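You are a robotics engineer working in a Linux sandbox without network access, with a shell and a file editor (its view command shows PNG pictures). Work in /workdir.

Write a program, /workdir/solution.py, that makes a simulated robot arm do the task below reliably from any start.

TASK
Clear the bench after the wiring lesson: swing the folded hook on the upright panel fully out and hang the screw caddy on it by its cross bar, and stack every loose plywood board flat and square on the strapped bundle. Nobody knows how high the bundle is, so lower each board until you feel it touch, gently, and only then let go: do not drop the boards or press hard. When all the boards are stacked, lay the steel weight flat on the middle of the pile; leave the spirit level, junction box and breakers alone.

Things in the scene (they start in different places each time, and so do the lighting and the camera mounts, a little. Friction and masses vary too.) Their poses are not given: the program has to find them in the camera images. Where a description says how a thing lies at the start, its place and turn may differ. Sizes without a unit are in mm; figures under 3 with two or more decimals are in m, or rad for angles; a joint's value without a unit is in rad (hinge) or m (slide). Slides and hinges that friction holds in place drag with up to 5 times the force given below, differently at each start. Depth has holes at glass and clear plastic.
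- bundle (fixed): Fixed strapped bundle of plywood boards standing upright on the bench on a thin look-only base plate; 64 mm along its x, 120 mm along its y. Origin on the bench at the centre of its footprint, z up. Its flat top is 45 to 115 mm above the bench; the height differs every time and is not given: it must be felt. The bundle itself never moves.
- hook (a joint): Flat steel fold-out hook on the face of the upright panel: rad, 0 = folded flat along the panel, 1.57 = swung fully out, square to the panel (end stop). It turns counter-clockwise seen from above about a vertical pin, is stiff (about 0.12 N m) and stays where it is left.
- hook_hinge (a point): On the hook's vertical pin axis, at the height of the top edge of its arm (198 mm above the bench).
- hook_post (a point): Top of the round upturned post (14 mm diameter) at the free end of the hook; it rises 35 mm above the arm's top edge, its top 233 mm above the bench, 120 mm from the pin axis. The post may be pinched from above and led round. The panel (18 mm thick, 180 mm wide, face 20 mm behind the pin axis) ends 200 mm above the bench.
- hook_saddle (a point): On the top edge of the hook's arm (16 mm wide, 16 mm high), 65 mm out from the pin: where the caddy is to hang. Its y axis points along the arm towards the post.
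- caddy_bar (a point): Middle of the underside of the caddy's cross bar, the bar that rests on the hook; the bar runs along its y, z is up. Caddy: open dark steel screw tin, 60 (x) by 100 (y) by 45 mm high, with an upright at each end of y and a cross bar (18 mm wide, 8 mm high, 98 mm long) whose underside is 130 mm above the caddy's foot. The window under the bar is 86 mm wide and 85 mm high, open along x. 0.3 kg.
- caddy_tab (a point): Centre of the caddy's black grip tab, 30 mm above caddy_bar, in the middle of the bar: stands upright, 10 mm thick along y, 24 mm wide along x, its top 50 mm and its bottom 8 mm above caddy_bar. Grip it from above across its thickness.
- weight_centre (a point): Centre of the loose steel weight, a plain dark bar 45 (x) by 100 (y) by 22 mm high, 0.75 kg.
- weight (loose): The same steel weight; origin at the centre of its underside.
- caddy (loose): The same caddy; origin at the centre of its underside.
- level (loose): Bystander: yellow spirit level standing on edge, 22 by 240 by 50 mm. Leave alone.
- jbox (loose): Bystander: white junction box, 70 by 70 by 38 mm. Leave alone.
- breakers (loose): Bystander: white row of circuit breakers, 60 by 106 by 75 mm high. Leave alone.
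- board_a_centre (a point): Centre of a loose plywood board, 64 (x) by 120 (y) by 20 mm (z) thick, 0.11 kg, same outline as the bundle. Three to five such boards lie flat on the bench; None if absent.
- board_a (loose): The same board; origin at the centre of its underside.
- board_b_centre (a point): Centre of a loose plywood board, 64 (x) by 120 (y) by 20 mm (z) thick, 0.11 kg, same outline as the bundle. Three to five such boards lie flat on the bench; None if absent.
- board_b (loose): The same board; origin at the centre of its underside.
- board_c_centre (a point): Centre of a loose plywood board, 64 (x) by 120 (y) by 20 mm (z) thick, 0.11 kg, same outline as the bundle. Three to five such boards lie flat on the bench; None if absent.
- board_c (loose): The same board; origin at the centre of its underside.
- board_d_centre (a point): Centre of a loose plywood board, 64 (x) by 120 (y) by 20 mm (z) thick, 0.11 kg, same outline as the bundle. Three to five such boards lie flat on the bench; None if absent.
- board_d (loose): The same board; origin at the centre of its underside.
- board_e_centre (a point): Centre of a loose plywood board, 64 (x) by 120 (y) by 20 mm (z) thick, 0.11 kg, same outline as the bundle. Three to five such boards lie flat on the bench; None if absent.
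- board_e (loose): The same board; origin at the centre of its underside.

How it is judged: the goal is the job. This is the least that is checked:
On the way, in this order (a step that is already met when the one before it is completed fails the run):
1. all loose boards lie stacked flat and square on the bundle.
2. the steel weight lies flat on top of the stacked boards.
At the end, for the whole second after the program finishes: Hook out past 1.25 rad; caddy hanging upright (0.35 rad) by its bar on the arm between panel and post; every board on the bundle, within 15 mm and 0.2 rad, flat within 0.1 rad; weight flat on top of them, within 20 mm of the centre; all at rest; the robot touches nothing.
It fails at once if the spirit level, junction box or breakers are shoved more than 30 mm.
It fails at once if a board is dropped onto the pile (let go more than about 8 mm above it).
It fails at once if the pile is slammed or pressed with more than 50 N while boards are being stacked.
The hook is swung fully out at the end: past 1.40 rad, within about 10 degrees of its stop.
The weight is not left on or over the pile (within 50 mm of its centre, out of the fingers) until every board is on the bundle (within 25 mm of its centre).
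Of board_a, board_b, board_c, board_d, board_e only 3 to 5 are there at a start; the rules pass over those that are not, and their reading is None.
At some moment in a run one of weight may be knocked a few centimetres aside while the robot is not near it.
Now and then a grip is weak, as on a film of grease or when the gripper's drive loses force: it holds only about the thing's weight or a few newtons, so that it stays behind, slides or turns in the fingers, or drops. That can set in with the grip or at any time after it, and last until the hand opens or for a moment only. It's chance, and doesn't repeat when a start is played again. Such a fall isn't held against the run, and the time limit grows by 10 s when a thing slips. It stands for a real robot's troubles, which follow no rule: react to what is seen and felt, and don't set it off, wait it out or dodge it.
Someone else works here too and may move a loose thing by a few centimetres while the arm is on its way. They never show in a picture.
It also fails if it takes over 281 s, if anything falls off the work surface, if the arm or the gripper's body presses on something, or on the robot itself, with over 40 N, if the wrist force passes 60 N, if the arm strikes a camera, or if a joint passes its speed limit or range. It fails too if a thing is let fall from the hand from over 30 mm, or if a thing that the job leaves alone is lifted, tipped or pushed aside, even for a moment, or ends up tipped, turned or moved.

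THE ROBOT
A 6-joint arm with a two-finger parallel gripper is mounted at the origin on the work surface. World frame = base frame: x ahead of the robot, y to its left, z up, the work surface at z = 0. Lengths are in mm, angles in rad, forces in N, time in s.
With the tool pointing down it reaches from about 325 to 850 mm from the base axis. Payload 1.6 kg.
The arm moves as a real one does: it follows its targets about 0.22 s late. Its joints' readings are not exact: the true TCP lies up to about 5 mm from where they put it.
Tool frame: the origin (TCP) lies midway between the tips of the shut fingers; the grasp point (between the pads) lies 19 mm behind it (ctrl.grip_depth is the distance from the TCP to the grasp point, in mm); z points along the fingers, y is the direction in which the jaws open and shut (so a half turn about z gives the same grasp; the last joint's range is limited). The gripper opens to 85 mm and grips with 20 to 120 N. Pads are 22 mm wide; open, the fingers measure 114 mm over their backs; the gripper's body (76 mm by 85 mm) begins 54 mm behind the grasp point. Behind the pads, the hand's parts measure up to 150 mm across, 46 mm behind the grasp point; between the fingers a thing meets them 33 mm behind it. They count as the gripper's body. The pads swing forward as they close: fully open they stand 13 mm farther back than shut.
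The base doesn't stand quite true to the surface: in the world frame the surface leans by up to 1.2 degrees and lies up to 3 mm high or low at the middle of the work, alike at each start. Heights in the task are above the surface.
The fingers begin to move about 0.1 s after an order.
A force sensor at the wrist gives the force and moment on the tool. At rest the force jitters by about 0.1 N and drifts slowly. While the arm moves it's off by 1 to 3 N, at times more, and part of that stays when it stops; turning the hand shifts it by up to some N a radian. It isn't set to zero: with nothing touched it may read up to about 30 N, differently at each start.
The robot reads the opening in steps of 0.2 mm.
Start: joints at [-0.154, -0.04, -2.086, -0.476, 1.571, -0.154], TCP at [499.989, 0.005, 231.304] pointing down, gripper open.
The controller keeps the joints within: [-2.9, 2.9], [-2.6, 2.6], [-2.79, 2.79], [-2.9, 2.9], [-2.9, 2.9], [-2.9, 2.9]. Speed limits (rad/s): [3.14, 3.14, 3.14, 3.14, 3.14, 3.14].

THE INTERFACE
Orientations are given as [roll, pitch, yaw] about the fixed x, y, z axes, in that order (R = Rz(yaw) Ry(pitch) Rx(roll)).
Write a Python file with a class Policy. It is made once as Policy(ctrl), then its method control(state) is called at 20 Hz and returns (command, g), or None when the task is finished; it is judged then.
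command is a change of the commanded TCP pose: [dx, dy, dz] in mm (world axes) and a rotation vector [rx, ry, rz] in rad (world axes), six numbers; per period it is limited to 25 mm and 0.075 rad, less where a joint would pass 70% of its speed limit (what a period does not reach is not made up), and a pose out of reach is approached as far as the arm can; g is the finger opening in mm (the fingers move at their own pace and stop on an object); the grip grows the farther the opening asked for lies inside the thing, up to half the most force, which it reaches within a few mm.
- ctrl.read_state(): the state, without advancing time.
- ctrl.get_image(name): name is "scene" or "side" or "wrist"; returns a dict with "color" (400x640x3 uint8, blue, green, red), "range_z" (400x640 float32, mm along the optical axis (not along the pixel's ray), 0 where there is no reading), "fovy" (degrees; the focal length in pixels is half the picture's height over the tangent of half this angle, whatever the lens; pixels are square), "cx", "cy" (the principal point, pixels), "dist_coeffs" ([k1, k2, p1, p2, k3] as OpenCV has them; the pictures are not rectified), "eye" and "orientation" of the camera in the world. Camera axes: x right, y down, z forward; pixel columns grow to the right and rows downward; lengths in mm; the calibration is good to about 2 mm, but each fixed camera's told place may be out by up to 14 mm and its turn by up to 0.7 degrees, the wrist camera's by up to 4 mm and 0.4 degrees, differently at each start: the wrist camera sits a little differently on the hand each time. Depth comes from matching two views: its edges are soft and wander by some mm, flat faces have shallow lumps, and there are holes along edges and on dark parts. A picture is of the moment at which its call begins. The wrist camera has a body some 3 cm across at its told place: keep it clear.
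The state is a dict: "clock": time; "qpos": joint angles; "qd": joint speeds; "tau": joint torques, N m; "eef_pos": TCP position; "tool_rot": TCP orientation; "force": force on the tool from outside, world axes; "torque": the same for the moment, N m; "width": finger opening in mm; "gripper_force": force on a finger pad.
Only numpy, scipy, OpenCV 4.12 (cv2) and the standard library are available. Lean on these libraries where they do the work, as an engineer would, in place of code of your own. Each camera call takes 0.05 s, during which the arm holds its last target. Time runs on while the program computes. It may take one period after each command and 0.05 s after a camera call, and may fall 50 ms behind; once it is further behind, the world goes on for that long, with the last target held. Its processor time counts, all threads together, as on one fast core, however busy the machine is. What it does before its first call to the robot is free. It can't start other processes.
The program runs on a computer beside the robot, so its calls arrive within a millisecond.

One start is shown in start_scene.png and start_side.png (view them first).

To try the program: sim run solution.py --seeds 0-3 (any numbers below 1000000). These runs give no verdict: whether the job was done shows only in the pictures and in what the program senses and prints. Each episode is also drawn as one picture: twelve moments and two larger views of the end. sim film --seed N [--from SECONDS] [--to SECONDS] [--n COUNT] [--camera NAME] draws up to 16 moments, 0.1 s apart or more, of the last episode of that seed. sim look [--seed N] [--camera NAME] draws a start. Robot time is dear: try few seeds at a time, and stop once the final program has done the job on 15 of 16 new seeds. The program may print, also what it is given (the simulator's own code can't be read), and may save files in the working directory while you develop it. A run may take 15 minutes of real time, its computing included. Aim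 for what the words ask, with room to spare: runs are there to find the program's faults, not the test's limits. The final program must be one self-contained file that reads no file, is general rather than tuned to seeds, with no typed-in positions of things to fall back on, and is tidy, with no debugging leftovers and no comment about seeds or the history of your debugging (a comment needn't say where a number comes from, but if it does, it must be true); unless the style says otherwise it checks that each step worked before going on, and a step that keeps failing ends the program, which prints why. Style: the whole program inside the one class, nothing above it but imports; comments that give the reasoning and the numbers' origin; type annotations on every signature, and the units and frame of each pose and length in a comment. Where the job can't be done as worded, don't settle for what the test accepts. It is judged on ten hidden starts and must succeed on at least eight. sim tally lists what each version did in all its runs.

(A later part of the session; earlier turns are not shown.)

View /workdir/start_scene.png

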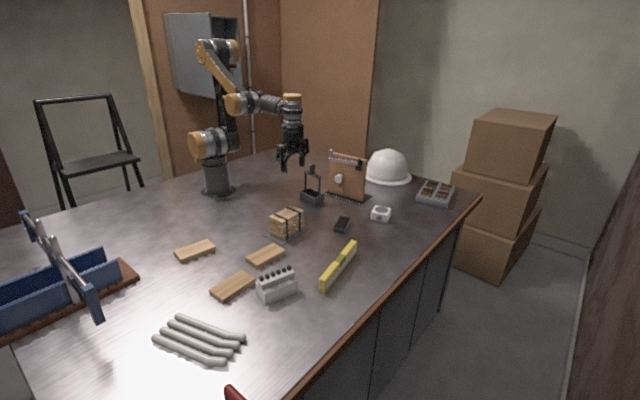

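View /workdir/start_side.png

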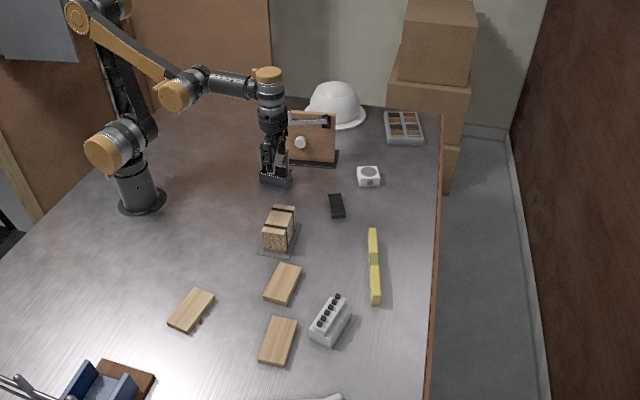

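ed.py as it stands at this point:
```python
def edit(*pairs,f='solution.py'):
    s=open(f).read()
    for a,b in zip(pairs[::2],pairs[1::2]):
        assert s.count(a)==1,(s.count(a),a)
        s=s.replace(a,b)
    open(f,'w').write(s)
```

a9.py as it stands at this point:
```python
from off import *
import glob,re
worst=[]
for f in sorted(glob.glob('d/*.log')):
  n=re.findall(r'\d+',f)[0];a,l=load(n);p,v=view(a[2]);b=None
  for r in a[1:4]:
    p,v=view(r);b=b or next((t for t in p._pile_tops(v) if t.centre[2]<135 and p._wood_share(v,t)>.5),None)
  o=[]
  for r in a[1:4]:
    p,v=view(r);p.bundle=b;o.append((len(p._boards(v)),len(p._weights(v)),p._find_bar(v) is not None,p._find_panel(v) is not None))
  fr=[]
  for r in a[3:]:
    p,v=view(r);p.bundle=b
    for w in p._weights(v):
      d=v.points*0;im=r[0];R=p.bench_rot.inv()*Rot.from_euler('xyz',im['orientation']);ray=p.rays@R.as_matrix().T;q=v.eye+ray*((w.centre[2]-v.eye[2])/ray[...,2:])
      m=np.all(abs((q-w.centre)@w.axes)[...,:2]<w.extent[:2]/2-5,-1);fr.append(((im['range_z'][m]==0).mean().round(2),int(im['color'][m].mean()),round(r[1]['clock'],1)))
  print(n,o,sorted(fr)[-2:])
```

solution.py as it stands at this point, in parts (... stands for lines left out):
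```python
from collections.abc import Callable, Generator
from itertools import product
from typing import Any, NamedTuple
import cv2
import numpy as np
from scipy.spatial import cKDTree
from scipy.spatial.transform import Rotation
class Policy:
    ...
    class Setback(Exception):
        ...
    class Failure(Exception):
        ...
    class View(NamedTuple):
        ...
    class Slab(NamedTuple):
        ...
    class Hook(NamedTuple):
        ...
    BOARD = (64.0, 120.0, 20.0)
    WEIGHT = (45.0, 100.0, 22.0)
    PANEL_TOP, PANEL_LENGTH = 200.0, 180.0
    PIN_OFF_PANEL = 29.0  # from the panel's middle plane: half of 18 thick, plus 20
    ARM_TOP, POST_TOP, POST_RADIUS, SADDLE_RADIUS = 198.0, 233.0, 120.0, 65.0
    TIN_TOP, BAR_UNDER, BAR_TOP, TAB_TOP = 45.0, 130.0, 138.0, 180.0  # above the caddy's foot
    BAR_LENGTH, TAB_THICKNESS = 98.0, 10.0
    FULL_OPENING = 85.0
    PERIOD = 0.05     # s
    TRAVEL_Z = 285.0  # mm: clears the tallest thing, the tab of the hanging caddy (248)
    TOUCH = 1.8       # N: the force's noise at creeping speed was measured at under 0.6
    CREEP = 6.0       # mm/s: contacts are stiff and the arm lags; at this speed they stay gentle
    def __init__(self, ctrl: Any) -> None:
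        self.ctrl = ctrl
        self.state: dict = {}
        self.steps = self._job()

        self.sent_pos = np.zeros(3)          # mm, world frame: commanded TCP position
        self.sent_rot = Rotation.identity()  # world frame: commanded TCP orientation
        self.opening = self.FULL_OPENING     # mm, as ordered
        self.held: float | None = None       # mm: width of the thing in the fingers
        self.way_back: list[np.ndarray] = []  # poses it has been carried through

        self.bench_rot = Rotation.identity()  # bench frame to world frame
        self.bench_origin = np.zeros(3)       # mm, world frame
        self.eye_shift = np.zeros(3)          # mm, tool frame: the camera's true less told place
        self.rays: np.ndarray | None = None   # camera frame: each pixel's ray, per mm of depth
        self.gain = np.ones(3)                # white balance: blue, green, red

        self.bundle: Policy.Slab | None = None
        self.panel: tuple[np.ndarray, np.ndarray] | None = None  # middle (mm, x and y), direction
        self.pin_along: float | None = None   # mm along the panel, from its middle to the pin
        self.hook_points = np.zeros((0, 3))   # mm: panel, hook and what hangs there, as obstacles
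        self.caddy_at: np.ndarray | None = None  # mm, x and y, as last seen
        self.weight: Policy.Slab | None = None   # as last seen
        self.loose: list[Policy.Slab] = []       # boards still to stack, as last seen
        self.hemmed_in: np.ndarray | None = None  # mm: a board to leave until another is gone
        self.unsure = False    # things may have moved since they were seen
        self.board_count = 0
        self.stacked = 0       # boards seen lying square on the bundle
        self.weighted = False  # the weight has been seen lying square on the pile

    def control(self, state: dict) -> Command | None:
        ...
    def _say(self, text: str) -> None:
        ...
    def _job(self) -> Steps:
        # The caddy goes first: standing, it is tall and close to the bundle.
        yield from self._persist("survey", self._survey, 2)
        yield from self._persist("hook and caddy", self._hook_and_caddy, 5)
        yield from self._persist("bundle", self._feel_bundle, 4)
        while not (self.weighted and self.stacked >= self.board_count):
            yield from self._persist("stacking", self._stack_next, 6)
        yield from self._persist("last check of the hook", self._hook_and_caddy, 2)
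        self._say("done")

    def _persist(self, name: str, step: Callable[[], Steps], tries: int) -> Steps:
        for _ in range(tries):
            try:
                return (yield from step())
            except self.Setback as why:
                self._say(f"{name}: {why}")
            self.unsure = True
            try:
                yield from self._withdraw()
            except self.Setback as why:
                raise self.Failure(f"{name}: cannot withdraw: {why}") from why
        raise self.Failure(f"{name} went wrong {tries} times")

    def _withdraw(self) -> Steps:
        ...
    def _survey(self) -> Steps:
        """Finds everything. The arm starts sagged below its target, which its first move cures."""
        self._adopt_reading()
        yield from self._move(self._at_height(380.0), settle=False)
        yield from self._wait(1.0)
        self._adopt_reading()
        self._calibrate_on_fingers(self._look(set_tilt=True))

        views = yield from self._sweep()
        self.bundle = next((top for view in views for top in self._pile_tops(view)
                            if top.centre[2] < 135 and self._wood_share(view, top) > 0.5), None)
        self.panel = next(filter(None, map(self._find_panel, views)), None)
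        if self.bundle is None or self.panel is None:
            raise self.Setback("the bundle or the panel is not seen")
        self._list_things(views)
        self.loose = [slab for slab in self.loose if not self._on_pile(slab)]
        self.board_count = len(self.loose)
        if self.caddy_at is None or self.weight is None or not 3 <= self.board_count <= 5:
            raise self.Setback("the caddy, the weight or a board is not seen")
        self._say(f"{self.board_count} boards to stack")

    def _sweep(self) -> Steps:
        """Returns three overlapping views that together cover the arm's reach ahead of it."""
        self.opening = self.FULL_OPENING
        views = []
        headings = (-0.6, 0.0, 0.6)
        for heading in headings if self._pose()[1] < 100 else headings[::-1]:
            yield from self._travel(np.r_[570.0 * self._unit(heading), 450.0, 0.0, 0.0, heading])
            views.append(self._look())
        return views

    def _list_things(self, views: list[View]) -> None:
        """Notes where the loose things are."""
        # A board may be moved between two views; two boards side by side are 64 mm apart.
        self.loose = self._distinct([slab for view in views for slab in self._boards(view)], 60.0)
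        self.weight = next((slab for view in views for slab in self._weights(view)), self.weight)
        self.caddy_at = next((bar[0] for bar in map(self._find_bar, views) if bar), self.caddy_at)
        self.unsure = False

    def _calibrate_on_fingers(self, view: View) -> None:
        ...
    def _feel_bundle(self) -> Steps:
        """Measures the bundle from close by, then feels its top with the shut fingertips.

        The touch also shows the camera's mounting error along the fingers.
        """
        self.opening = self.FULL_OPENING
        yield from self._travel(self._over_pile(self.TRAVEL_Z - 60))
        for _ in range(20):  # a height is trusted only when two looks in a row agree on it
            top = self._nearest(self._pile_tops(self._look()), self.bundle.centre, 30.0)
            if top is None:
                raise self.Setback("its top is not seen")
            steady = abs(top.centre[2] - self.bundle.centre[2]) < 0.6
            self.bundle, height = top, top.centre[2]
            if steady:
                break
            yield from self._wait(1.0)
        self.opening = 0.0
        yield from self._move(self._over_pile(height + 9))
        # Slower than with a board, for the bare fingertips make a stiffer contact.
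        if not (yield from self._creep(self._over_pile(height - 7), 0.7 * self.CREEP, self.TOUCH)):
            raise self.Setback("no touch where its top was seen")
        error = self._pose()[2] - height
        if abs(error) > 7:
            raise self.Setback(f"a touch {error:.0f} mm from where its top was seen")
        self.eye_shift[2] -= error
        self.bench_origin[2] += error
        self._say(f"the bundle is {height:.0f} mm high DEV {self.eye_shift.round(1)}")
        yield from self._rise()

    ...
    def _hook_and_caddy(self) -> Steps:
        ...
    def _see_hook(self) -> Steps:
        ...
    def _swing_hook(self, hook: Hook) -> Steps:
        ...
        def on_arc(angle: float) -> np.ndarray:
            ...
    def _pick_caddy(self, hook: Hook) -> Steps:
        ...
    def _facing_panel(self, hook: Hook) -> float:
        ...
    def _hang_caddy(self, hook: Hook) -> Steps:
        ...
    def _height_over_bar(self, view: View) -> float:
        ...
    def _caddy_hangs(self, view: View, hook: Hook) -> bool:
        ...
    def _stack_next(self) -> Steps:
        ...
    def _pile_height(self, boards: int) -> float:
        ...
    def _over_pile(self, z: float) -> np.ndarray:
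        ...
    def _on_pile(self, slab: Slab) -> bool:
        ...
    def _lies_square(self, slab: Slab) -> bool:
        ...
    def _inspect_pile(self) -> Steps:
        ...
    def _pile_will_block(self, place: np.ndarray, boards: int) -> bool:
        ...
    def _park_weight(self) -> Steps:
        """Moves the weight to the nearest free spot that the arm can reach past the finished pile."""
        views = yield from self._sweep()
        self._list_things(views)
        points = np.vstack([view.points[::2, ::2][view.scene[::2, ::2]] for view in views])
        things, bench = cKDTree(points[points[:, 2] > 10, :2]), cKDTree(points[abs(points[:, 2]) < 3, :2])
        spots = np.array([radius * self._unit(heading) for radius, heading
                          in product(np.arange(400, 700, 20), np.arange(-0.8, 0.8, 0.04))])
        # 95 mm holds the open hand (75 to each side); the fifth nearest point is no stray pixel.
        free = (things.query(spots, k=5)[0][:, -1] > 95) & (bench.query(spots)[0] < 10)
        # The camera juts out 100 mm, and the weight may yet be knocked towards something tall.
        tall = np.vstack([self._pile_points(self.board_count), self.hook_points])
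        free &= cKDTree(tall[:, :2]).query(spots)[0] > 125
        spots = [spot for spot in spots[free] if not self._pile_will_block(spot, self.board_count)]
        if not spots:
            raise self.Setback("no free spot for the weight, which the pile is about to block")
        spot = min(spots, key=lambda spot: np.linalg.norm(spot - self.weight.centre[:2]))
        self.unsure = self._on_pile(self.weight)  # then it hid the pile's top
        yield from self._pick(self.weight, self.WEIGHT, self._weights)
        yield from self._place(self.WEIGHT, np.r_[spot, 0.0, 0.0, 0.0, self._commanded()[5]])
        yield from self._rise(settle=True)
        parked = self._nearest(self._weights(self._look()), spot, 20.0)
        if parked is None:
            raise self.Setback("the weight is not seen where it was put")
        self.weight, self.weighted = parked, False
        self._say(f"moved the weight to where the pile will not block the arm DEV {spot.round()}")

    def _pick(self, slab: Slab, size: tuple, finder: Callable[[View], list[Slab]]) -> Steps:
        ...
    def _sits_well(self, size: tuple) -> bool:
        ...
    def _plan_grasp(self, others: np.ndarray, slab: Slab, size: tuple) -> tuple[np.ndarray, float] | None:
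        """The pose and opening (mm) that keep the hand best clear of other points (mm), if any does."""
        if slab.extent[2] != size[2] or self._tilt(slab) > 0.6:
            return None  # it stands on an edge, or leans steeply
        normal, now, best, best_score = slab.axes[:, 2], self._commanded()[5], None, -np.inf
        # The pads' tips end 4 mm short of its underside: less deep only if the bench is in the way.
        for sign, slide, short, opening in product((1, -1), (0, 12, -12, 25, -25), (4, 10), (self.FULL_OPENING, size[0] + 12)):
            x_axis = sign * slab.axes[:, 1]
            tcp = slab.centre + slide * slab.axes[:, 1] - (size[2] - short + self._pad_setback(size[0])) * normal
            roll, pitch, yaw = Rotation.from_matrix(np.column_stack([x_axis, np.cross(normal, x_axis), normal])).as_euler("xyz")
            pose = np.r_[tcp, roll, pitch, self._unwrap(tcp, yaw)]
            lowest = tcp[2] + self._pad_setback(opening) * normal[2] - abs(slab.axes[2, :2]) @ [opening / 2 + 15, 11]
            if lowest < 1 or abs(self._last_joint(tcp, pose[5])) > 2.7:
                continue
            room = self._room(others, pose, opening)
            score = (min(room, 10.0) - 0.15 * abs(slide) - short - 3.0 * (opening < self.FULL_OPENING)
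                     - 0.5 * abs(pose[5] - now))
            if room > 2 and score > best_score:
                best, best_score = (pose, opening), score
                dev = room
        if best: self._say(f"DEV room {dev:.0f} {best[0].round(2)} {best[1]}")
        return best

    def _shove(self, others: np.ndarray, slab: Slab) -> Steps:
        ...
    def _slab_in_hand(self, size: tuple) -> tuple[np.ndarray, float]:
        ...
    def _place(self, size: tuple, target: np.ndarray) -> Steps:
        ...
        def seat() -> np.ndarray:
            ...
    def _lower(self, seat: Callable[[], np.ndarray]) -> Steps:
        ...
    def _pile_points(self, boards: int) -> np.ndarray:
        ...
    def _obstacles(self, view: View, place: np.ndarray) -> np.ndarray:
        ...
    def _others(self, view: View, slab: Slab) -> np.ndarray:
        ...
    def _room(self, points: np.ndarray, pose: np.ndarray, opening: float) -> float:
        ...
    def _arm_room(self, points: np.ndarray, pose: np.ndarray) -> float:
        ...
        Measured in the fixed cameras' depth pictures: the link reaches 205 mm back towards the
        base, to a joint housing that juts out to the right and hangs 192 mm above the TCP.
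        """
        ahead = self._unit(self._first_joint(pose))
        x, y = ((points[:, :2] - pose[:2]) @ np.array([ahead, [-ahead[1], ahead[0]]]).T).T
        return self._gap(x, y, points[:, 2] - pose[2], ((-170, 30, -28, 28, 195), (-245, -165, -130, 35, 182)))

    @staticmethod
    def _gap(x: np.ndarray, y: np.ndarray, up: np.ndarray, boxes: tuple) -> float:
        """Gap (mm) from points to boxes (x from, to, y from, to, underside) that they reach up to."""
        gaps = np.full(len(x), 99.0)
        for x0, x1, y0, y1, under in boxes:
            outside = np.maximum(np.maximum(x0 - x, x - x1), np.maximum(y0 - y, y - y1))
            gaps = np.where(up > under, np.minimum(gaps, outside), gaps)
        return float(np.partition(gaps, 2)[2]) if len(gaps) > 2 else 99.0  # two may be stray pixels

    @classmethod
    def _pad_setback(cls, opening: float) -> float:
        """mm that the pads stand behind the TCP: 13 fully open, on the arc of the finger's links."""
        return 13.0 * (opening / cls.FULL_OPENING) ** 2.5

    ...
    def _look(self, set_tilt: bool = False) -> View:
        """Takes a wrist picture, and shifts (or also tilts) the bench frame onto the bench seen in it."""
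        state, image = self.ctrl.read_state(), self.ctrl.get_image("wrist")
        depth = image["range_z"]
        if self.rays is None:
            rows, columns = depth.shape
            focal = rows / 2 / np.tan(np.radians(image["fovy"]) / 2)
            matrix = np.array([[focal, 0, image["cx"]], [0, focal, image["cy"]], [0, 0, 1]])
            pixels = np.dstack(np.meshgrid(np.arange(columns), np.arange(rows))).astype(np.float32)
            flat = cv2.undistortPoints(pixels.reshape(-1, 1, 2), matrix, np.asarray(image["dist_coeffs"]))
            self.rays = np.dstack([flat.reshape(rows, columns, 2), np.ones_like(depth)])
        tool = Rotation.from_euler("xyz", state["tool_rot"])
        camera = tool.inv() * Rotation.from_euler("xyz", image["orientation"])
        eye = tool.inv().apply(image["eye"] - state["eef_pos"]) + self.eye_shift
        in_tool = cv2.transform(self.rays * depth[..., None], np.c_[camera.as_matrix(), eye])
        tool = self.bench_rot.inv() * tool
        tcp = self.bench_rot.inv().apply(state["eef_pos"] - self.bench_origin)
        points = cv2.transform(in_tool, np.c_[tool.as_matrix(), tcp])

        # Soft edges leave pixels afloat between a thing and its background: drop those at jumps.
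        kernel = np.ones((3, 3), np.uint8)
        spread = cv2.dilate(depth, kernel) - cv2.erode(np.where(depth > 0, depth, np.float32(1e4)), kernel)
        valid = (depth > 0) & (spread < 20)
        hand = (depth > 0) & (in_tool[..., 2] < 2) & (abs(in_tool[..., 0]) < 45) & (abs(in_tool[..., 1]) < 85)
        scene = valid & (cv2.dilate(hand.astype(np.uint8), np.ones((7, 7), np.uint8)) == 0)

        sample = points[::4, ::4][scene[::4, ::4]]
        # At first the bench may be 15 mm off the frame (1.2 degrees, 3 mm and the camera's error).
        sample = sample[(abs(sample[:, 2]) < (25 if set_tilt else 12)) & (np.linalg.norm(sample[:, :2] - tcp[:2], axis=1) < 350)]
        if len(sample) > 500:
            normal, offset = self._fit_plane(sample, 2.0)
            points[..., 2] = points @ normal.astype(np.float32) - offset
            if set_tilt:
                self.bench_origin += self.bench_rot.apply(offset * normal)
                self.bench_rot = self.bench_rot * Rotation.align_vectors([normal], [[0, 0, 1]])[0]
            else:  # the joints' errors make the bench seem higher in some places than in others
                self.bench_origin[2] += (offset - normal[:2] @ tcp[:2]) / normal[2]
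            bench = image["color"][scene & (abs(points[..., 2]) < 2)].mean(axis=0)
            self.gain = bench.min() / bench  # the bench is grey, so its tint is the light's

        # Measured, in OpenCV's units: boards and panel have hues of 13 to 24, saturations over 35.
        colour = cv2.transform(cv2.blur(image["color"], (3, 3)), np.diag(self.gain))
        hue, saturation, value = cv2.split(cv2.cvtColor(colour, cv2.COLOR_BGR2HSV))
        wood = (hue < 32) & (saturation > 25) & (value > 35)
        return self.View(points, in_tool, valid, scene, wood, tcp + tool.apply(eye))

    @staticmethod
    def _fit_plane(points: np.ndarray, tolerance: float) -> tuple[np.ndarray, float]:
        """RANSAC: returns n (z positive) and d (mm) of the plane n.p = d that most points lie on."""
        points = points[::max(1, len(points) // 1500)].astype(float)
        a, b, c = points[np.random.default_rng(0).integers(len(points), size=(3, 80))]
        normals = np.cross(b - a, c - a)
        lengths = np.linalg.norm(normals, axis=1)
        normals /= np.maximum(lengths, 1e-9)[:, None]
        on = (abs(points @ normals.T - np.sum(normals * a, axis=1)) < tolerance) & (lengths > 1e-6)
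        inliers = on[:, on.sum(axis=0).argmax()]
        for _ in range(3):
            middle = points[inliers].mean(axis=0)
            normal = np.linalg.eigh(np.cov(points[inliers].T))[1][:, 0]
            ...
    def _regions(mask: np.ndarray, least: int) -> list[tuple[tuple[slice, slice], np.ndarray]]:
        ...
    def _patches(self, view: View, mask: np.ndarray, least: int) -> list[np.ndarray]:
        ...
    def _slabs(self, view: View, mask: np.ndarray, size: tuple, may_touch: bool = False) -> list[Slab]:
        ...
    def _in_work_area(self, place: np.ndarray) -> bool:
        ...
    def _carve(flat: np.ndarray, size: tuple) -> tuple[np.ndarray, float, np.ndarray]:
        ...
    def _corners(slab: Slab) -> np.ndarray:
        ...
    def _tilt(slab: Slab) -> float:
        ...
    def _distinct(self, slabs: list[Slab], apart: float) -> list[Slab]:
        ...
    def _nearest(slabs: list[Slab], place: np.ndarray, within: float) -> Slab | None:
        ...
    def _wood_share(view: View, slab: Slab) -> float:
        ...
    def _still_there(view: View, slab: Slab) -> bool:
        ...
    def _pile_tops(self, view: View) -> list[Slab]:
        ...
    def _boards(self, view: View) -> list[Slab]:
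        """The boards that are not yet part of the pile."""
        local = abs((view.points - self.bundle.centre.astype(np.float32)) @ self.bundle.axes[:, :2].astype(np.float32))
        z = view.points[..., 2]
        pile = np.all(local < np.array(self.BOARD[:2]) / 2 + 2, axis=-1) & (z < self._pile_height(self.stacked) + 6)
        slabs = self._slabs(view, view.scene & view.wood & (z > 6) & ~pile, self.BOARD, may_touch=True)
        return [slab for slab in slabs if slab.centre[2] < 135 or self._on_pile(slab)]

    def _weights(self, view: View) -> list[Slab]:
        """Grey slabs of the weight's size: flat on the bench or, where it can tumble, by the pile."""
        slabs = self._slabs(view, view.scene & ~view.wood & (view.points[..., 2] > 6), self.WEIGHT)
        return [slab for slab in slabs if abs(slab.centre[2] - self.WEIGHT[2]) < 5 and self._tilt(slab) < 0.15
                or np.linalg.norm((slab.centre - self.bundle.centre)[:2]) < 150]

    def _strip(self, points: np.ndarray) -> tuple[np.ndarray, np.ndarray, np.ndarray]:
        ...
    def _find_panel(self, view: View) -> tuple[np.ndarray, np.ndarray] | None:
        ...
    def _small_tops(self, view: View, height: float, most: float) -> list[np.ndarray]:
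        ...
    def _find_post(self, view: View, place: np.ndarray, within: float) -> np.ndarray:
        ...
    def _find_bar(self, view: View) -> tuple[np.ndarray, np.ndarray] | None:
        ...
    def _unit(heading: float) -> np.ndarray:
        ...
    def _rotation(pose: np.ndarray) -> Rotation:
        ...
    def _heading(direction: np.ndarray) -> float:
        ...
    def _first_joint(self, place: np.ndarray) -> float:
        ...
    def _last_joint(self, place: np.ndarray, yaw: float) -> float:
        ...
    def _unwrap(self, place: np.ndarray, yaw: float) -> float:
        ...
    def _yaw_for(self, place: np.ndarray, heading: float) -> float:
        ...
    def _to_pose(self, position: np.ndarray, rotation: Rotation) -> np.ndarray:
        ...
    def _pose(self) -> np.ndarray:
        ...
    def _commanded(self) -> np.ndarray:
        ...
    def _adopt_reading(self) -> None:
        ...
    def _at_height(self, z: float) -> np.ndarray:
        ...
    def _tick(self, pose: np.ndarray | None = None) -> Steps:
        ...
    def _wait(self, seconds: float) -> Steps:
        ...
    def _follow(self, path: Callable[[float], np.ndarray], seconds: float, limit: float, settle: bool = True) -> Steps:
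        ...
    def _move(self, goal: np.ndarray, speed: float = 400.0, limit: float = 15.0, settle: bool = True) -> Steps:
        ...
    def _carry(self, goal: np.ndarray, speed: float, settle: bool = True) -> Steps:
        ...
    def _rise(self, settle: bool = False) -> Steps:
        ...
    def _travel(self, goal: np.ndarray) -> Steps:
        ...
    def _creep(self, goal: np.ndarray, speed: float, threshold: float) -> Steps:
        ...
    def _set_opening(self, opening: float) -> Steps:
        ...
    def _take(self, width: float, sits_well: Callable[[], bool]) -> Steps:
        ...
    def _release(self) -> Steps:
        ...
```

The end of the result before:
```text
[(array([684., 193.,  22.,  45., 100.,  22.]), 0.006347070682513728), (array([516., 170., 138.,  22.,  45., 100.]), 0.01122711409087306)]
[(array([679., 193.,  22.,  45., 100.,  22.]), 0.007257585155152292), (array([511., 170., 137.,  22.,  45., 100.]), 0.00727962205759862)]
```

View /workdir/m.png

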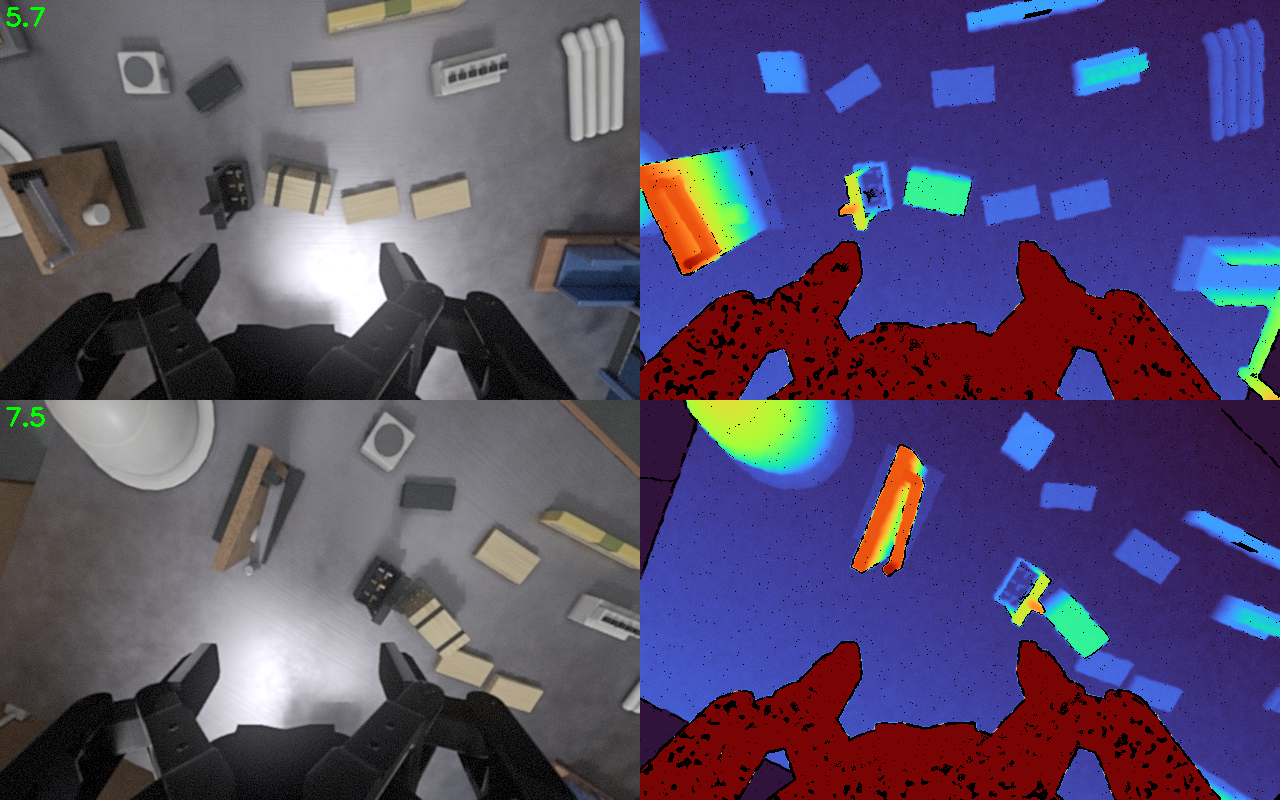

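```bash
cd /workdir; python3 - <<'E'
from ed import edit
import re
edit('''        return [slab for slab in slabs if slab.centre[2] < 135 or self._on_pile(slab)]''',
'''        # It must rest on something: the bench, other boards or the pile.
        return [slab for slab in slabs if self._corners(slab)[:, 2].min() < 45 or self._on_pile(slab)]''',
'''        """Grey slabs of the weight's size: flat on the bench or, where it can tumble, by the pile."""
        slabs = self._slabs(view, view.scene & ~view.wood & (view.points[..., 2] > 6), self.WEIGHT)
        return [slab for slab in slabs if abs(slab.centre[2] - self.WEIGHT[2]) < 5 and self._tilt(slab) < 0.15
                or np.linalg.norm((slab.centre - self.bundle.centre)[:2]) < 150]
''','''        """Grey slabs of the weight's size: flat on the bench or the pile, or tumbled beside the pile."""
        found = []
        for slab in self._slabs(view, view.scene & ~view.wood & (view.points[..., 2] > 6), self.WEIGHT):
            flat = slab.extent[2] == self.WEIGHT[2] and self._tilt(slab) < 0.15
            on_bench = self._corners(slab)[:, 2].min() < 6
            by_pile = np.linalg.norm((slab.centre - self.bundle.centre)[:2]) < 200
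            if on_bench and (flat or by_pile) or flat and self._on_pile(slab):
                found.append(slab)
        return found
''',
'''        self.weight = next((slab for view in views for slab in self._weights(view)), self.weight)
''','''        weights = [slab for view in views for slab in self._weights(view)]
        self.weight = min(weights, key=lambda slab: slab.extent[2], default=self.weight)  # flat, if any is
''',
'''        depth = image["range_z"]
''','''        depth = image["range_z"]
        low, high = self._depth_range(depth, 7)  # dark parts have holes: fill those in smooth faces
        depth = np.where((depth == 0) & (high > 0) & (high - low < 8), (low + high) / 2, depth)
''',
'''        kernel = np.ones((3, 3), np.uint8)
        spread = cv2.dilate(depth, kernel) - cv2.erode(np.where(depth > 0, depth, np.float32(1e4)), kernel)
        valid = (depth > 0) & (spread < 20)
''','''        low, high = self._depth_range(depth, 3)
        valid = (depth > 0) & (high - low < 20)
''',
'''    @staticmethod
    def _fit_plane(''','''    @staticmethod
    def _depth_range(depth: np.ndarray, pixels: int) -> tuple[np.ndarray, np.ndarray]:
        """Least and greatest depth (mm) in a square of so many pixels round each pixel, holes apart."""
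        kernel = np.ones((pixels, pixels), np.uint8)
        return cv2.erode(np.where(depth > 0, depth, np.float32(1e4)), kernel), cv2.dilate(depth, kernel)

    @staticmethod
    def _fit_plane(''',
'''        headings = (-0.6, 0.0, 0.6)
''','''        headings = (-0.6, 0.0, 0.6)
        radius = (570.0, 530.0, 600.0)[self.setbacks % 3]  # a new try gets new points of view
''','570.0 * self._unit','radius * self._unit',
'''            self.unsure = True
''','''            self.unsure = True
            self.setbacks += 1
''',
'''        self.board_count = 0
''','''        self.setbacks = 0
        self.board_count = 0
''',
'self._survey, 2)','self._survey, 3)',
'self.panel = next(filter(None, map(self._find_panel, views)), None)','self.panel = next(filter(None, map(self._find_panel, views)), self.panel)',
' DEV {self.eye_shift.round(1)}','',' DEV {spot.round()}','','''                dev = room
''','',
'self._say(f"moved the weight','self._say("moved the weight')
s=open('solution.py').read()
s=re.sub(r'self._say\(f"it cannot be gripped as it lies: pushing it clear DEV.*','self._say("it cannot be gripped as it lies: pushing it clear")',s)
s=''.join(l for l in s.splitlines(True) if 'DEV' not in l)
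open('solution.py','w').write(s)
E
python3 a9.py | cut -c1-100; cat solution.py | head -520
```

```bash
cd /workdir; sed -n '521,900p' solution.py
```

```bash
cd /workdir; sed -n '901,$p' solution.py; awk 'length>120{print FNR": "length}' solution.py
```

```text
22459181 [(5, 1, False, False), (6, 1, True, True), (5, 1, True, True)] [(np.float64(0.0), 51, 7.5)]
22466996 [(3, 1, False, False), (3, 1, True, False), (3, 1, True, True)] [(np.float64(0.03), 47, 35.
22467182 [(3, 1, False, False), (3, 1, False, False), (3, 1, True, True)] [(np.float64(0.15), 22, 38
22488369 [(5, 1, False, False), (5, 1, False, False), (5, 1, True, True)] [(np.float64(0.1), 33, 46.
22492522 [(5, 1, False, False), (5, 1, False, True), (5, 1, True, True)] [(np.float64(0.16), 26, 127
22514597 [(5, 1, False, False), (6, 1, True, True), (5, 1, True, True)] [(np.float64(0.03), 58, 28.7
22514862 [(5, 1, False, False), (5, 1, False, True), (5, 1, True, True)] [(np.float64(0.09), 30, 88.
22525518 [(3, 1, False, False), (3, 1, False, True), (3, 1, True, True)] [(np.float64(0.06), 36, 30.
22526212 [(3, 1, False, False), (3, 1, False, True), (3, 1, True, True)] [(np.float64(0.01), 61, 7.6
from collections.abc import Callable, Generator
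from itertools import product
from typing import Any, NamedTuple

import cv2
import numpy as np
from scipy.spatial import cKDTree
from scipy.spatial.transform import Rotation


class Policy:
    """Swings the hook out, hangs the caddy, stacks the boards and lays the weight on them.

    Units: mm, rad, N, s. Unless a comment says otherwise, places are in the BENCH frame: the world
    frame tilted and shifted so that z is the height above the bench as the wrist camera sees it.
    A "pose" is [x, y, z, roll, pitch, yaw] of the TCP in that frame, roll and pitch counted from
    pointing straight down. The wrist camera sits on the tool's +x side; the jaws move along its y.

    Every step is a generator that yields one command per period. A step that goes wrong raises
    Setback and is begun again from a new picture; one that keeps going wrong ends the program.
    """

    Command = tuple[np.ndarray, float]  # change of pose (world frame; mm, rad), opening (mm)
    Steps = Generator[Command, None, Any]

    class Setback(Exception):
        """A step went wrong and may be tried again."""

    class Failure(Exception):
        """The job cannot be finished."""

    class View(NamedTuple):
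        """One wrist picture, pixel by pixel."""
        points: np.ndarray   # mm, bench frame
        in_tool: np.ndarray  # mm, tool frame
        valid: np.ndarray    # has a trustworthy depth
        scene: np.ndarray    # valid, and not the hand or what is in it
        wood: np.ndarray     # has a warm colour, unlike steel
        eye: np.ndarray      # mm, bench frame: where the camera was

    class Slab(NamedTuple):
        """A box-shaped thing, known by its upper face."""
        centre: np.ndarray  # mm, bench frame: middle of that face
        axes: np.ndarray    # bench frame; columns: the face's short side, long side, upward normal
        extent: np.ndarray  # mm, along these axes

    class Hook(NamedTuple):
        pin: np.ndarray  # mm, bench frame, x and y
        folded: float    # rad, bench frame: heading of the arm when folded flat
        angle: float     # rad, swung out from there

    # Sizes from the task, mm.
    BOARD = (64.0, 120.0, 20.0)
    WEIGHT = (45.0, 100.0, 22.0)
    PANEL_TOP, PANEL_LENGTH = 200.0, 180.0
    PIN_OFF_PANEL = 29.0  # from the panel's middle plane: half of 18 thick, plus 20
    ARM_TOP, POST_TOP, POST_RADIUS, SADDLE_RADIUS = 198.0, 233.0, 120.0, 65.0
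    TIN_TOP, BAR_UNDER, BAR_TOP, TAB_TOP = 45.0, 130.0, 138.0, 180.0  # above the caddy's foot
    BAR_LENGTH, TAB_THICKNESS = 98.0, 10.0
    FULL_OPENING = 85.0

    PERIOD = 0.05     # s
    TRAVEL_Z = 285.0  # mm: clears the tallest thing, the tab of the hanging caddy (248)
    TOUCH = 1.8       # N: the force's noise at creeping speed was measured at under 0.6
    CREEP = 6.0       # mm/s: contacts are stiff and the arm lags; at this speed they stay gentle

    def __init__(self, ctrl: Any) -> None:
        self.ctrl = ctrl
        self.state: dict = {}
        self.steps = self._job()

        self.sent_pos = np.zeros(3)          # mm, world frame: commanded TCP position
        self.sent_rot = Rotation.identity()  # world frame: commanded TCP orientation
        self.opening = self.FULL_OPENING     # mm, as ordered
        self.held: float | None = None       # mm: width of the thing in the fingers
        self.way_back: list[np.ndarray] = []  # poses it has been carried through

        self.bench_rot = Rotation.identity()  # bench frame to world frame
        self.bench_origin = np.zeros(3)       # mm, world frame
        self.eye_shift = np.zeros(3)          # mm, tool frame: the camera's true less told place
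        self.rays: np.ndarray | None = None   # camera frame: each pixel's ray, per mm of depth
        self.gain = np.ones(3)                # white balance: blue, green, red

        self.bundle: Policy.Slab | None = None
        self.panel: tuple[np.ndarray, np.ndarray] | None = None  # middle (mm, x and y), direction
        self.pin_along: float | None = None   # mm along the panel, from its middle to the pin
        self.hook_points = np.zeros((0, 3))   # mm: panel, hook and what hangs there, as obstacles
        self.caddy_at: np.ndarray | None = None  # mm, x and y, as last seen
        self.weight: Policy.Slab | None = None   # as last seen
        self.loose: list[Policy.Slab] = []       # boards still to stack, as last seen
        self.hemmed_in: np.ndarray | None = None  # mm: a board to leave until another is gone
        self.unsure = False    # things may have moved since they were seen
        self.setbacks = 0
        self.board_count = 0
        self.stacked = 0       # boards seen lying square on the bundle
        self.weighted = False  # the weight has been seen lying square on the pile

    def control(self, state: dict) -> Command | None:
        self.state = state
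        try:
            return next(self.steps, None)
        except self.Failure as why:
            self._say(f"giving up: {why}")
            return None

    def _say(self, text: str) -> None:
        print(f"{self.state['clock']:6.1f} s  {text}")

    # ------------------------------------------------------------------ the job

    def _job(self) -> Steps:
        # The caddy goes first: standing, it is tall and close to the bundle.
        yield from self._persist("survey", self._survey, 3)
        yield from self._persist("hook and caddy", self._hook_and_caddy, 5)
        yield from self._persist("bundle", self._feel_bundle, 4)
        while not (self.weighted and self.stacked >= self.board_count):
            yield from self._persist("stacking", self._stack_next, 6)
        yield from self._persist("last check of the hook", self._hook_and_caddy, 2)
        self._say("done")

    def _persist(self, name: str, step: Callable[[], Steps], tries: int) -> Steps:
        for _ in range(tries):
            try:
                return (yield from step())
            except self.Setback as why:
                self._say(f"{name}: {why}")
            self.unsure = True
            self.setbacks += 1
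            try:
                yield from self._withdraw()
            except self.Setback as why:
                raise self.Failure(f"{name}: cannot withdraw: {why}") from why
        raise self.Failure(f"{name} went wrong {tries} times")

    def _withdraw(self) -> Steps:
        """Takes whatever is still held back to where it came from, then rises out of the way."""
        if self.held is not None:
            try:
                for pose in self.way_back[:0:-1]:
                    yield from self._move(pose, speed=150.0)
                # Turned in the fingers, it may hang up to its half length lower than it did.
                yield from self._move(self.way_back[0] + [0, 0, min(self._commanded()[2] - self.way_back[0][2], 60), 0, 0, 0], speed=100.0)
                yield from self._creep(self.way_back[0] - [0, 0, 3, 0, 0, 0], 2 * self.CREEP, 3.0)
            except self.Setback:
                if self.held is not None:
                    raise
            yield from self._release()
        yield from self._rise()

    # ------------------------------------------------------------------ survey

    def _survey(self) -> Steps:
        """Finds everything. The arm starts sagged below its target, which its first move cures."""
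        self._adopt_reading()
        yield from self._move(self._at_height(380.0), settle=False)
        yield from self._wait(1.0)
        self._adopt_reading()
        self._calibrate_on_fingers(self._look(set_tilt=True))

        views = yield from self._sweep()
        self.bundle = next((top for view in views for top in self._pile_tops(view)
                            if top.centre[2] < 135 and self._wood_share(view, top) > 0.5), None)
        self.panel = next(filter(None, map(self._find_panel, views)), self.panel)
        if self.bundle is None or self.panel is None:
            raise self.Setback("the bundle or the panel is not seen")
        self._list_things(views)
        self.loose = [slab for slab in self.loose if not self._on_pile(slab)]
        self.board_count = len(self.loose)
        if self.caddy_at is None or self.weight is None or not 3 <= self.board_count <= 5:
            raise self.Setback("the caddy, the weight or a board is not seen")
        self._say(f"{self.board_count} boards to stack")

    def _sweep(self) -> Steps:
        """Returns three overlapping views that together cover the arm's reach ahead of it."""
        self.opening = self.FULL_OPENING
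        views = []
        headings = (-0.6, 0.0, 0.6)
        radius = (570.0, 530.0, 600.0)[self.setbacks % 3]  # a new try gets new points of view
        for heading in headings if self._pose()[1] < 100 else headings[::-1]:
            yield from self._travel(np.r_[radius * self._unit(heading), 450.0, 0.0, 0.0, heading])
            views.append(self._look())
        return views

    def _list_things(self, views: list[View]) -> None:
        """Notes where the loose things are."""
        # A board may be moved between two views; two boards side by side are 64 mm apart.
        self.loose = self._distinct([slab for view in views for slab in self._boards(view)], 60.0)
        weights = [slab for view in views for slab in self._weights(view)]
        self.weight = min(weights, key=lambda slab: slab.extent[2], default=self.weight)  # flat, if any is
        self.caddy_at = next((bar[0] for bar in map(self._find_bar, views) if bar), self.caddy_at)
        self.unsure = False

    def _calibrate_on_fingers(self, view: View) -> None:
        """Finds the camera's sideways mounting error from where it sees the open pads."""
        x, y, z = np.moveaxis(view.in_tool, -1, 0)
        pads = view.valid & (abs(x) < 20) & (z > -45) & (z < -15) & (abs(y) < 62)
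        if min(np.count_nonzero(pads & (y > 0)), np.count_nonzero(pads & (y < 0))) < 100:
            raise self.Setback("the wrist camera does not see the fingers")
        front = np.percentile(x[pads], 85)  # truly at 11, half the pad's width
        inner = pads & (x < front - 3)      # the inner faces, truly symmetric about y = 0
        middle = (np.median(y[inner & (y > 0)]) + np.median(y[inner & (y < 0)])) / 2
        self.eye_shift[:2] += np.clip([11.0 - front, -middle], -5.0, 5.0)

    def _feel_bundle(self) -> Steps:
        """Measures the bundle from close by, then feels its top with the shut fingertips.

        The touch also shows the camera's mounting error along the fingers.
        """
        self.opening = self.FULL_OPENING
        yield from self._travel(self._over_pile(self.TRAVEL_Z - 60))
        for _ in range(20):  # a height is trusted only when two looks in a row agree on it
            top = self._nearest(self._pile_tops(self._look()), self.bundle.centre, 30.0)
            if top is None:
                raise self.Setback("its top is not seen")
            steady = abs(top.centre[2] - self.bundle.centre[2]) < 0.6
            self.bundle, height = top, top.centre[2]
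            if steady:
                break
            yield from self._wait(1.0)
        self.opening = 0.0
        yield from self._move(self._over_pile(height + 9))
        # Slower than with a board, for the bare fingertips make a stiffer contact.
        if not (yield from self._creep(self._over_pile(height - 7), 0.7 * self.CREEP, self.TOUCH)):
            raise self.Setback("no touch where its top was seen")
        error = self._pose()[2] - height
        if abs(error) > 7:
            raise self.Setback(f"a touch {error:.0f} mm from where its top was seen")
        self.eye_shift[2] -= error
        self.bench_origin[2] += error
        self._say(f"the bundle is {height:.0f} mm high")
        yield from self._rise()

    # ------------------------------------------------------------------ hook and caddy

    def _hook_and_caddy(self) -> Steps:
        """Does whichever of the two is not seen to be done. The hook's stop is at 1.57 rad."""
        hook, view = yield from self._see_hook()
        if hook.angle < 1.5:
            yield from self._swing_hook(hook)
            hook, view = yield from self._see_hook()
            if hook.angle < 1.5:
                raise self.Setback(f"the hook stands at only {hook.angle:.2f} rad")
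        if not self._caddy_hangs(view, hook):
            if self.unsure:
                self._list_things((yield from self._sweep()))
            yield from self._pick_caddy(hook)
            yield from self._hang_caddy(hook)
            hook, view = yield from self._see_hook()
            if hook.angle < 1.5 or not self._caddy_hangs(view, hook):
                raise self.Setback("the caddy is not seen hanging on the opened hook")
        self._say(f"the hook is out at {hook.angle:.2f} rad and the caddy hangs on it")

    def _see_hook(self) -> Steps:
        """Looks at the hook from where no finger hides its post; returns the hook and the view."""
        middle, along = self.panel
        out = np.array([-along[1], along[0]])
        out *= -np.sign(out @ middle)  # the hook is on the robot's side
        folded = np.array([out[1], -out[0]])  # it opens counter-clockwise from here to `out`
        place = middle + 100 * out - 30 * folded
        self.opening = self.FULL_OPENING
        yield from self._travel(np.r_[place, 360.0, 0.0, 0.0, self._unwrap(place, self._heading(-out))])
        view = self._look()
        panel = self._find_panel(view)
        if panel is None:
            raise self.Setback("the panel is not seen")
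        middle, along = self.panel = panel
        folded = along * np.sign(along @ folded)
        out = np.array([-folded[1], folded[0]])
        post = self._find_post(view, middle, 190.0) - middle
        swung = post @ out - self.PIN_OFF_PANEL
        if self.pin_along is None:  # well conditioned only now, while the hook is still folded
            self.pin_along = post @ folded - np.sqrt(max(self.POST_RADIUS ** 2 - swung ** 2, 0.0))
        pin = middle + self.pin_along * folded + self.PIN_OFF_PANEL * out
< truncated lines 283-285 >
...elf._heading(folded), self._heading([post @ folded - self.pin_along, swung])), view

    def _swing_hook(self, hook: Hook) -> Steps:
        """Leads the post round between nearly shut jaws, on to the end stop.

        The jaws leave the 14 mm post 3 mm of play, so it can slide along the pads, and an arc
        placed a little wrongly does not strain the hinge.
        """
        z = self.PANEL_TOP + 11  # fingertips clear of the panel, 22 mm of post between the pads
        pin, half_way_yaw = hook.pin, self._yaw_for(hook.pin, hook.folded + np.pi / 4)

        def on_arc(angle: float) -> np.ndarray:
            """The pose at the post with the hook swung out by angle rad."""
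            place = pin + self.POST_RADIUS * self._unit(hook.folded + angle)
            return np.r_[place, z, 0.0, 0.0, half_way_yaw + angle - np.pi / 4]

        start = on_arc(hook.angle)
        self.opening = 45.0
        yield from self._travel(start + [0, 0, 45, 0, 0, 0])
        pin = pin + self._find_post(self._look(), start, 15.0) - start[:2]
        yield from self._move(on_arc(hook.angle), speed=60.0, limit=8.0)
        yield from self._set_opening(17.0)
        sweep = max(1.5 - hook.angle, 0.0)
        # The hinge drags with at most 5 N at the post (5 x 0.12 N m over 120 mm).
        yield from self._follow(lambda s: on_arc(hook.angle + s * sweep), 0.5 + 2.6 * sweep, 18.0)
        yield from self._creep(on_arc(1.65), self.CREEP, 7.0)
        yield from self._set_opening(40.0)

    def _pick_caddy(self, hook: Hook) -> Steps:
        """Grips the standing caddy by its tab and lifts it off the bench."""
        yaw = self._facing_panel(hook)
        for _ in range(5):
            self.opening = self.FULL_OPENING
            yield from self._travel(np.r_[self.caddy_at, 320.0, 0.0, 0.0, yaw])
            view = self._look()
            bar = self._find_bar(view)
            if bar is None:
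                raise self.Setback("the caddy is not seen standing")
            self.caddy_at, along = bar
            others = self._obstacles(view, self.caddy_at)
            others = others[(others[:, 2] > self.TAB_TOP + 8) | (np.linalg.norm(others[:, :2] - self.caddy_at, axis=1) > 65)]
            # Fingertips 9 mm above the bar: the pads cover the upper 33 mm of the tab.
            grasps = [np.r_[self.caddy_at, self.BAR_TOP + 9, 0.0, 0.0,
                            self._unwrap(self.caddy_at, self._heading(along) + turn)] for turn in (np.pi / 2, -np.pi / 2)]
            pose, room = max(((pose, self._room(others, pose, self.FULL_OPENING)) for pose in grasps),
                             key=lambda grasp: min(grasp[1], 12.0) - abs(grasp[0][5] - yaw))
            if room < 2:
                raise self.Setback("no room for the hand round the caddy")
            # A last look with the fingers just above the tab: it may have been moved meanwhile.
            yield from self._travel(np.r_[pose[:2], self.TAB_TOP + 12, pose[3:]])
            bar = self._find_bar(self._look())
            if bar is None or np.linalg.norm(bar[0] - self.caddy_at) > 8:
                self._say("the caddy has been moved: looking again")
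                continue
            yield from self._move(np.r_[bar[0], pose[2:]], speed=70.0, limit=8.0)
            if (yield from self._take(self.TAB_THICKNESS, lambda: self._height_over_bar(self._look()) < 25)):
                return
        raise self.Setback("the caddy could not be picked up")

    def _facing_panel(self, hook: Hook) -> float:
        """The yaw (rad) along the hook's arm with the camera on the panel's side."""
        return self._unwrap(hook.pin, hook.folded + hook.angle + np.pi)

    def _hang_caddy(self, hook: Hook) -> Steps:
        """Threads the held caddy's window over the post and lowers it until the bar meets the arm."""
        arm = self._unit(hook.folded + hook.angle)
        yaw = self._facing_panel(hook)
        bar_z = self.POST_TOP + 17  # the 51 mm of arm and post then pass through the middle of the window
        clear = self.POST_RADIUS + 60  # half the tin (30), half the post (7), and room

        z = bar_z + self._height_over_bar(self._look())
        # If it stands nearer to the panel than that, it first backs away, rising on the way.
        short = max(clear - (self._commanded()[:2] - hook.pin) @ arm, 0.0)
        yield from self._carry(self._at_height(z) + np.r_[short * arm, 0, 0, 0, 0], 250.0, settle=False)
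        yield from self._carry(np.r_[hook.pin + clear * arm, z, 0.0, 0.0, yaw], 250.0)

        view = self._look()
        post = self._find_post(view, hook.pin + self.POST_RADIUS * arm, 20.0)
        saddle = post - (self.POST_RADIUS - self.SADDLE_RADIUS) * arm
        yield from self._carry(self._at_height(bar_z + self._height_over_bar(view)), 100.0, settle=False)
        yield from self._carry(np.r_[saddle, self._commanded()[2:]], 130.0)
        yield from self._lower(lambda: np.r_[saddle, self.ARM_TOP + self._height_over_bar(self._look()), 0.0, 0.0, yaw])

    def _height_over_bar(self, view: View) -> float:
        """mm from the TCP down to the underside of the held caddy's bar, seen beside the fingers."""
        x, y, z = np.moveaxis(view.in_tool, -1, 0)
        top = z[view.valid & (abs(x) < 18) & (abs(y) > 22) & (abs(y) < 40) & (z > -2) & (z < 45)]
        # 42 mm of tab stand above the bar: at least 15 of them are to be between the pads.
        if len(top) < 100 or np.median(top) > 27:
            raise self.Setback("the caddy has slid down in the fingers")
        return float(np.median(top)) + self.BAR_TOP - self.BAR_UNDER

    def _caddy_hangs(self, view: View, hook: Hook) -> bool:
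        """Whether the tab stands over the arm, and the tin under the tab, at the heights of a hanging caddy."""
        lift = self.ARM_TOP - self.BAR_UNDER
        arm = self._unit(hook.folded + hook.angle)
        rim = view.points[view.scene & ~view.wood & (abs(view.points[..., 2] - lift - self.TIN_TOP) < 10)]
        for tab in self._small_tops(view, lift + self.TAB_TOP, 35.0):
            along, across = (tab - hook.pin) @ np.array([arm, [-arm[1], arm[0]]]).T
            if 15 < along < self.POST_RADIUS - 10 and abs(across) < 20:
                return np.count_nonzero(np.linalg.norm(rim[:, :2] - tab, axis=1) < 70) > 30
        return False

    # ------------------------------------------------------------------ boards and weight

    def _stack_next(self) -> Steps:
        """Adds the next thing to the pile: a board or, once none is seen to be left, the weight."""
        if self.unsure:
            yield from self._inspect_pile()
        if self.unsure or not self.loose:
            self._list_things((yield from self._sweep()))
        if self.weighted and self.stacked >= self.board_count:
            return
        if self.loose:
            if self._on_pile(self.weight) or self._pile_will_block(self.weight.centre, self.stacked + 1):
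                yield from self._park_weight()
                return
            # Nearest first: beside a tall pile there would be no room for the hand.
            self.loose.sort(key=lambda slab: np.linalg.norm((slab.centre - self.bundle.centre)[:2]))
            waits = self.hemmed_in is not None and self._nearest(self.loose[:1], self.hemmed_in, 20.0)
            self.hemmed_in = None
            yield from self._pick(self.loose.pop(1 if waits and len(self.loose) > 1 else 0), self.BOARD, self._boards)
            size, wanted = self.BOARD, (self.stacked + 1, False)
        elif self.stacked >= self.board_count:
            yield from self._pick(self.weight, self.WEIGHT, self._weights)
            size, wanted = self.WEIGHT, (self.stacked, True)
        else:
            raise self.Setback(f"{self.board_count - self.stacked} of the boards cannot be found")
        yield from self._place(size, self._over_pile(self._pile_height(self.stacked)))
        yield from self._inspect_pile()
        if (self.stacked, self.weighted) != wanted:
            raise self.Setback("it does not lie square on the pile")
        self._say("the weight lies on the pile" if self.weighted else f"board {self.stacked} lies on the pile")

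    def _pile_height(self, boards: int) -> float:
        """mm above the bench, with so many boards on the bundle."""
        return self.bundle.centre[2] + boards * self.BOARD[2]

    def _over_pile(self, z: float) -> np.ndarray:
        """Pose over the middle of the bundle, z mm above the bench, jaws across its width."""
        place = self.bundle.centre[:2]
        return np.r_[place, z, 0.0, 0.0, self._yaw_for(place, self._heading(self.bundle.axes[:, 1]))]

    def _on_pile(self, slab: Slab) -> bool:
        offset = slab.centre - self.bundle.centre
        return bool(np.linalg.norm(offset[:2]) < 65 and offset[2] > -5)

    def _lies_square(self, slab: Slab) -> bool:
        """Flat and in line with the bundle, to about half of what the task allows."""
        return bool(slab.extent[2] < slab.extent[0] and self._tilt(slab) < 0.06
                    and np.linalg.norm((slab.centre - self.bundle.centre)[:2]) < 8
                    and abs(slab.axes[:, 0] @ self.bundle.axes[:, 1]) < 0.1)

    def _inspect_pile(self) -> Steps:
        """Counts the boards on the pile from its height. A crooked top one counts as still loose."""
        self.opening = self.FULL_OPENING
        above = self._over_pile(self._pile_height(self.stacked) + 135)
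        if np.linalg.norm(self._commanded()[:2] - above[:2]) < 40:
            yield from self._move(self._at_height(above[2]), settle=False)
            yield from self._move(above)
        else:
            yield from self._travel(above)
        view = self._look()
        weight = self._nearest(list(filter(self._on_pile, self._weights(view))), above, 65.0)
        top = weight or max(filter(self._on_pile, self._pile_tops(view) + self._boards(view)),
                            key=lambda slab: slab.centre[2], default=None)
        if top is None:
            raise self.Setback("the top of the pile is not recognised")
        below = round((top.centre[2] - top.extent[2] - self.bundle.centre[2]) / self.BOARD[2])
        if self._tilt(top) < 0.06:  # keeps the height for the next one up to date
            self.bundle.centre[2] = top.centre[2] - top.extent[2] - below * self.BOARD[2]
        self.weight = weight or self.weight
        self.weighted = weight is not None and self._lies_square(weight)
        self.stacked = max(below + (weight is None and self._lies_square(top)), 0)
        self.board_count = max(self.board_count, self.stacked)
        if self.weighted:
            local = (view.points[view.scene & view.wood] - self.bundle.centre) @ self.bundle.axes
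            beyond = (abs(local[:, :2]) - self.bundle.extent[:2] / 2).max(axis=1)
            if np.count_nonzero((local[:, 2] > 5) & (beyond > 16) & (beyond < 50)) > 50:
                raise self.Failure("a board under the weight has been knocked out of line")

    def _pile_will_block(self, place: np.ndarray, boards: int) -> bool:
        """Whether a pile of so many boards stands in the arm's way to the bench at place (mm).

        The margin allows for the thing lying there being knocked a few centimetres aside.
        """
        return self._arm_room(self._pile_points(boards), np.r_[place[:2], 0.0]) < 50

    def _park_weight(self) -> Steps:
        """Moves the weight to the nearest free spot that the arm can reach past the finished pile."""
        views = yield from self._sweep()
        self._list_things(views)
        points = np.vstack([view.points[::2, ::2][view.scene[::2, ::2]] for view in views])
        things, bench = cKDTree(points[points[:, 2] > 10, :2]), cKDTree(points[abs(points[:, 2]) < 3, :2])
        spots = np.array([radius * self._unit(heading) for radius, heading
                          in product(np.arange(400, 700, 20), np.arange(-0.8, 0.8, 0.04))])
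        # 95 mm holds the open hand (75 to each side); the fifth nearest point is no stray pixel.
        free = (things.query(spots, k=5)[0][:, -1] > 95) & (bench.query(spots)[0] < 10)
        # The camera juts out 100 mm, and the weight may yet be knocked towards something tall.
        tall = np.vstack([self._pile_points(self.board_count), self.hook_points])
        free &= cKDTree(tall[:, :2]).query(spots)[0] > 125
        spots = [spot for spot in spots[free] if not self._pile_will_block(spot, self.board_count)]
        if not spots:
            raise self.Setback("no free spot for the weight, which the pile is about to block")
        spot = min(spots, key=lambda spot: np.linalg.norm(spot - self.weight.centre[:2]))
        self.unsure = self._on_pile(self.weight)  # then it hid the pile's top
        yield from self._pick(self.weight, self.WEIGHT, self._weights)
        yield from self._place(self.WEIGHT, np.r_[spot, 0.0, 0.0, 0.0, self._commanded()[5]])
        yield from self._rise(settle=True)
        parked = self._nearest(self._weights(self._look()), spot, 20.0)
        if parked is None:
            raise self.Setback("the weight is not seen where it was put")
        self.weight, self.weighted = parked, False
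        self._say("moved the weight to where the pile will not block the arm")

    def _pick(self, slab: Slab, size: tuple, finder: Callable[[View], list[Slab]]) -> Steps:
        """Grips a slab (size in mm) across its width and lifts it, looking afresh at each stage."""
        for _ in range(6):
            self.opening = self.FULL_OPENING
            place = slab.centre[:2]
            yaw = self._yaw_for(place, self._heading(slab.axes[:, 1]))
            yield from self._travel(np.r_[place, max(self.TRAVEL_Z, slab.centre[2] + 110), 0.0, 0.0, yaw])
            view = self._look()
            slab = self._nearest(finder(view), place, 110.0)
            if slab is None:
                raise self.Setback("it is no longer near where it was seen")
            others = self._others(view, slab)
            grasp = self._plan_grasp(others, slab, size)
            if grasp is None:
                slab = yield from self._shove(others, slab)
                continue
            pose, opening = grasp
            up = np.r_[slab.axes[:, 2], 0.0, 0.0, 0.0]
            yield from self._travel(pose + 70 * up)
            close = self._nearest(finder(self._look()), slab.centre, 8.0)
            if close is None or abs(close.axes[:, 0] @ slab.axes[:, 1]) > 0.08:
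                self._say("it has been moved: looking again")
                continue
            pose[:3] += close.centre - slab.centre
            self.opening = opening
            # Landing a finger on something would be a hard knock: a last look from 8 mm above it.
            above = size[2] + self._pad_setback(size[0]) - self._pad_setback(opening) + 4
            yield from self._move(pose + above * up, speed=150.0)
            view = self._look()
            if not self._still_there(view, close) or self._room(self._others(view, close), pose, opening) < 0:
```

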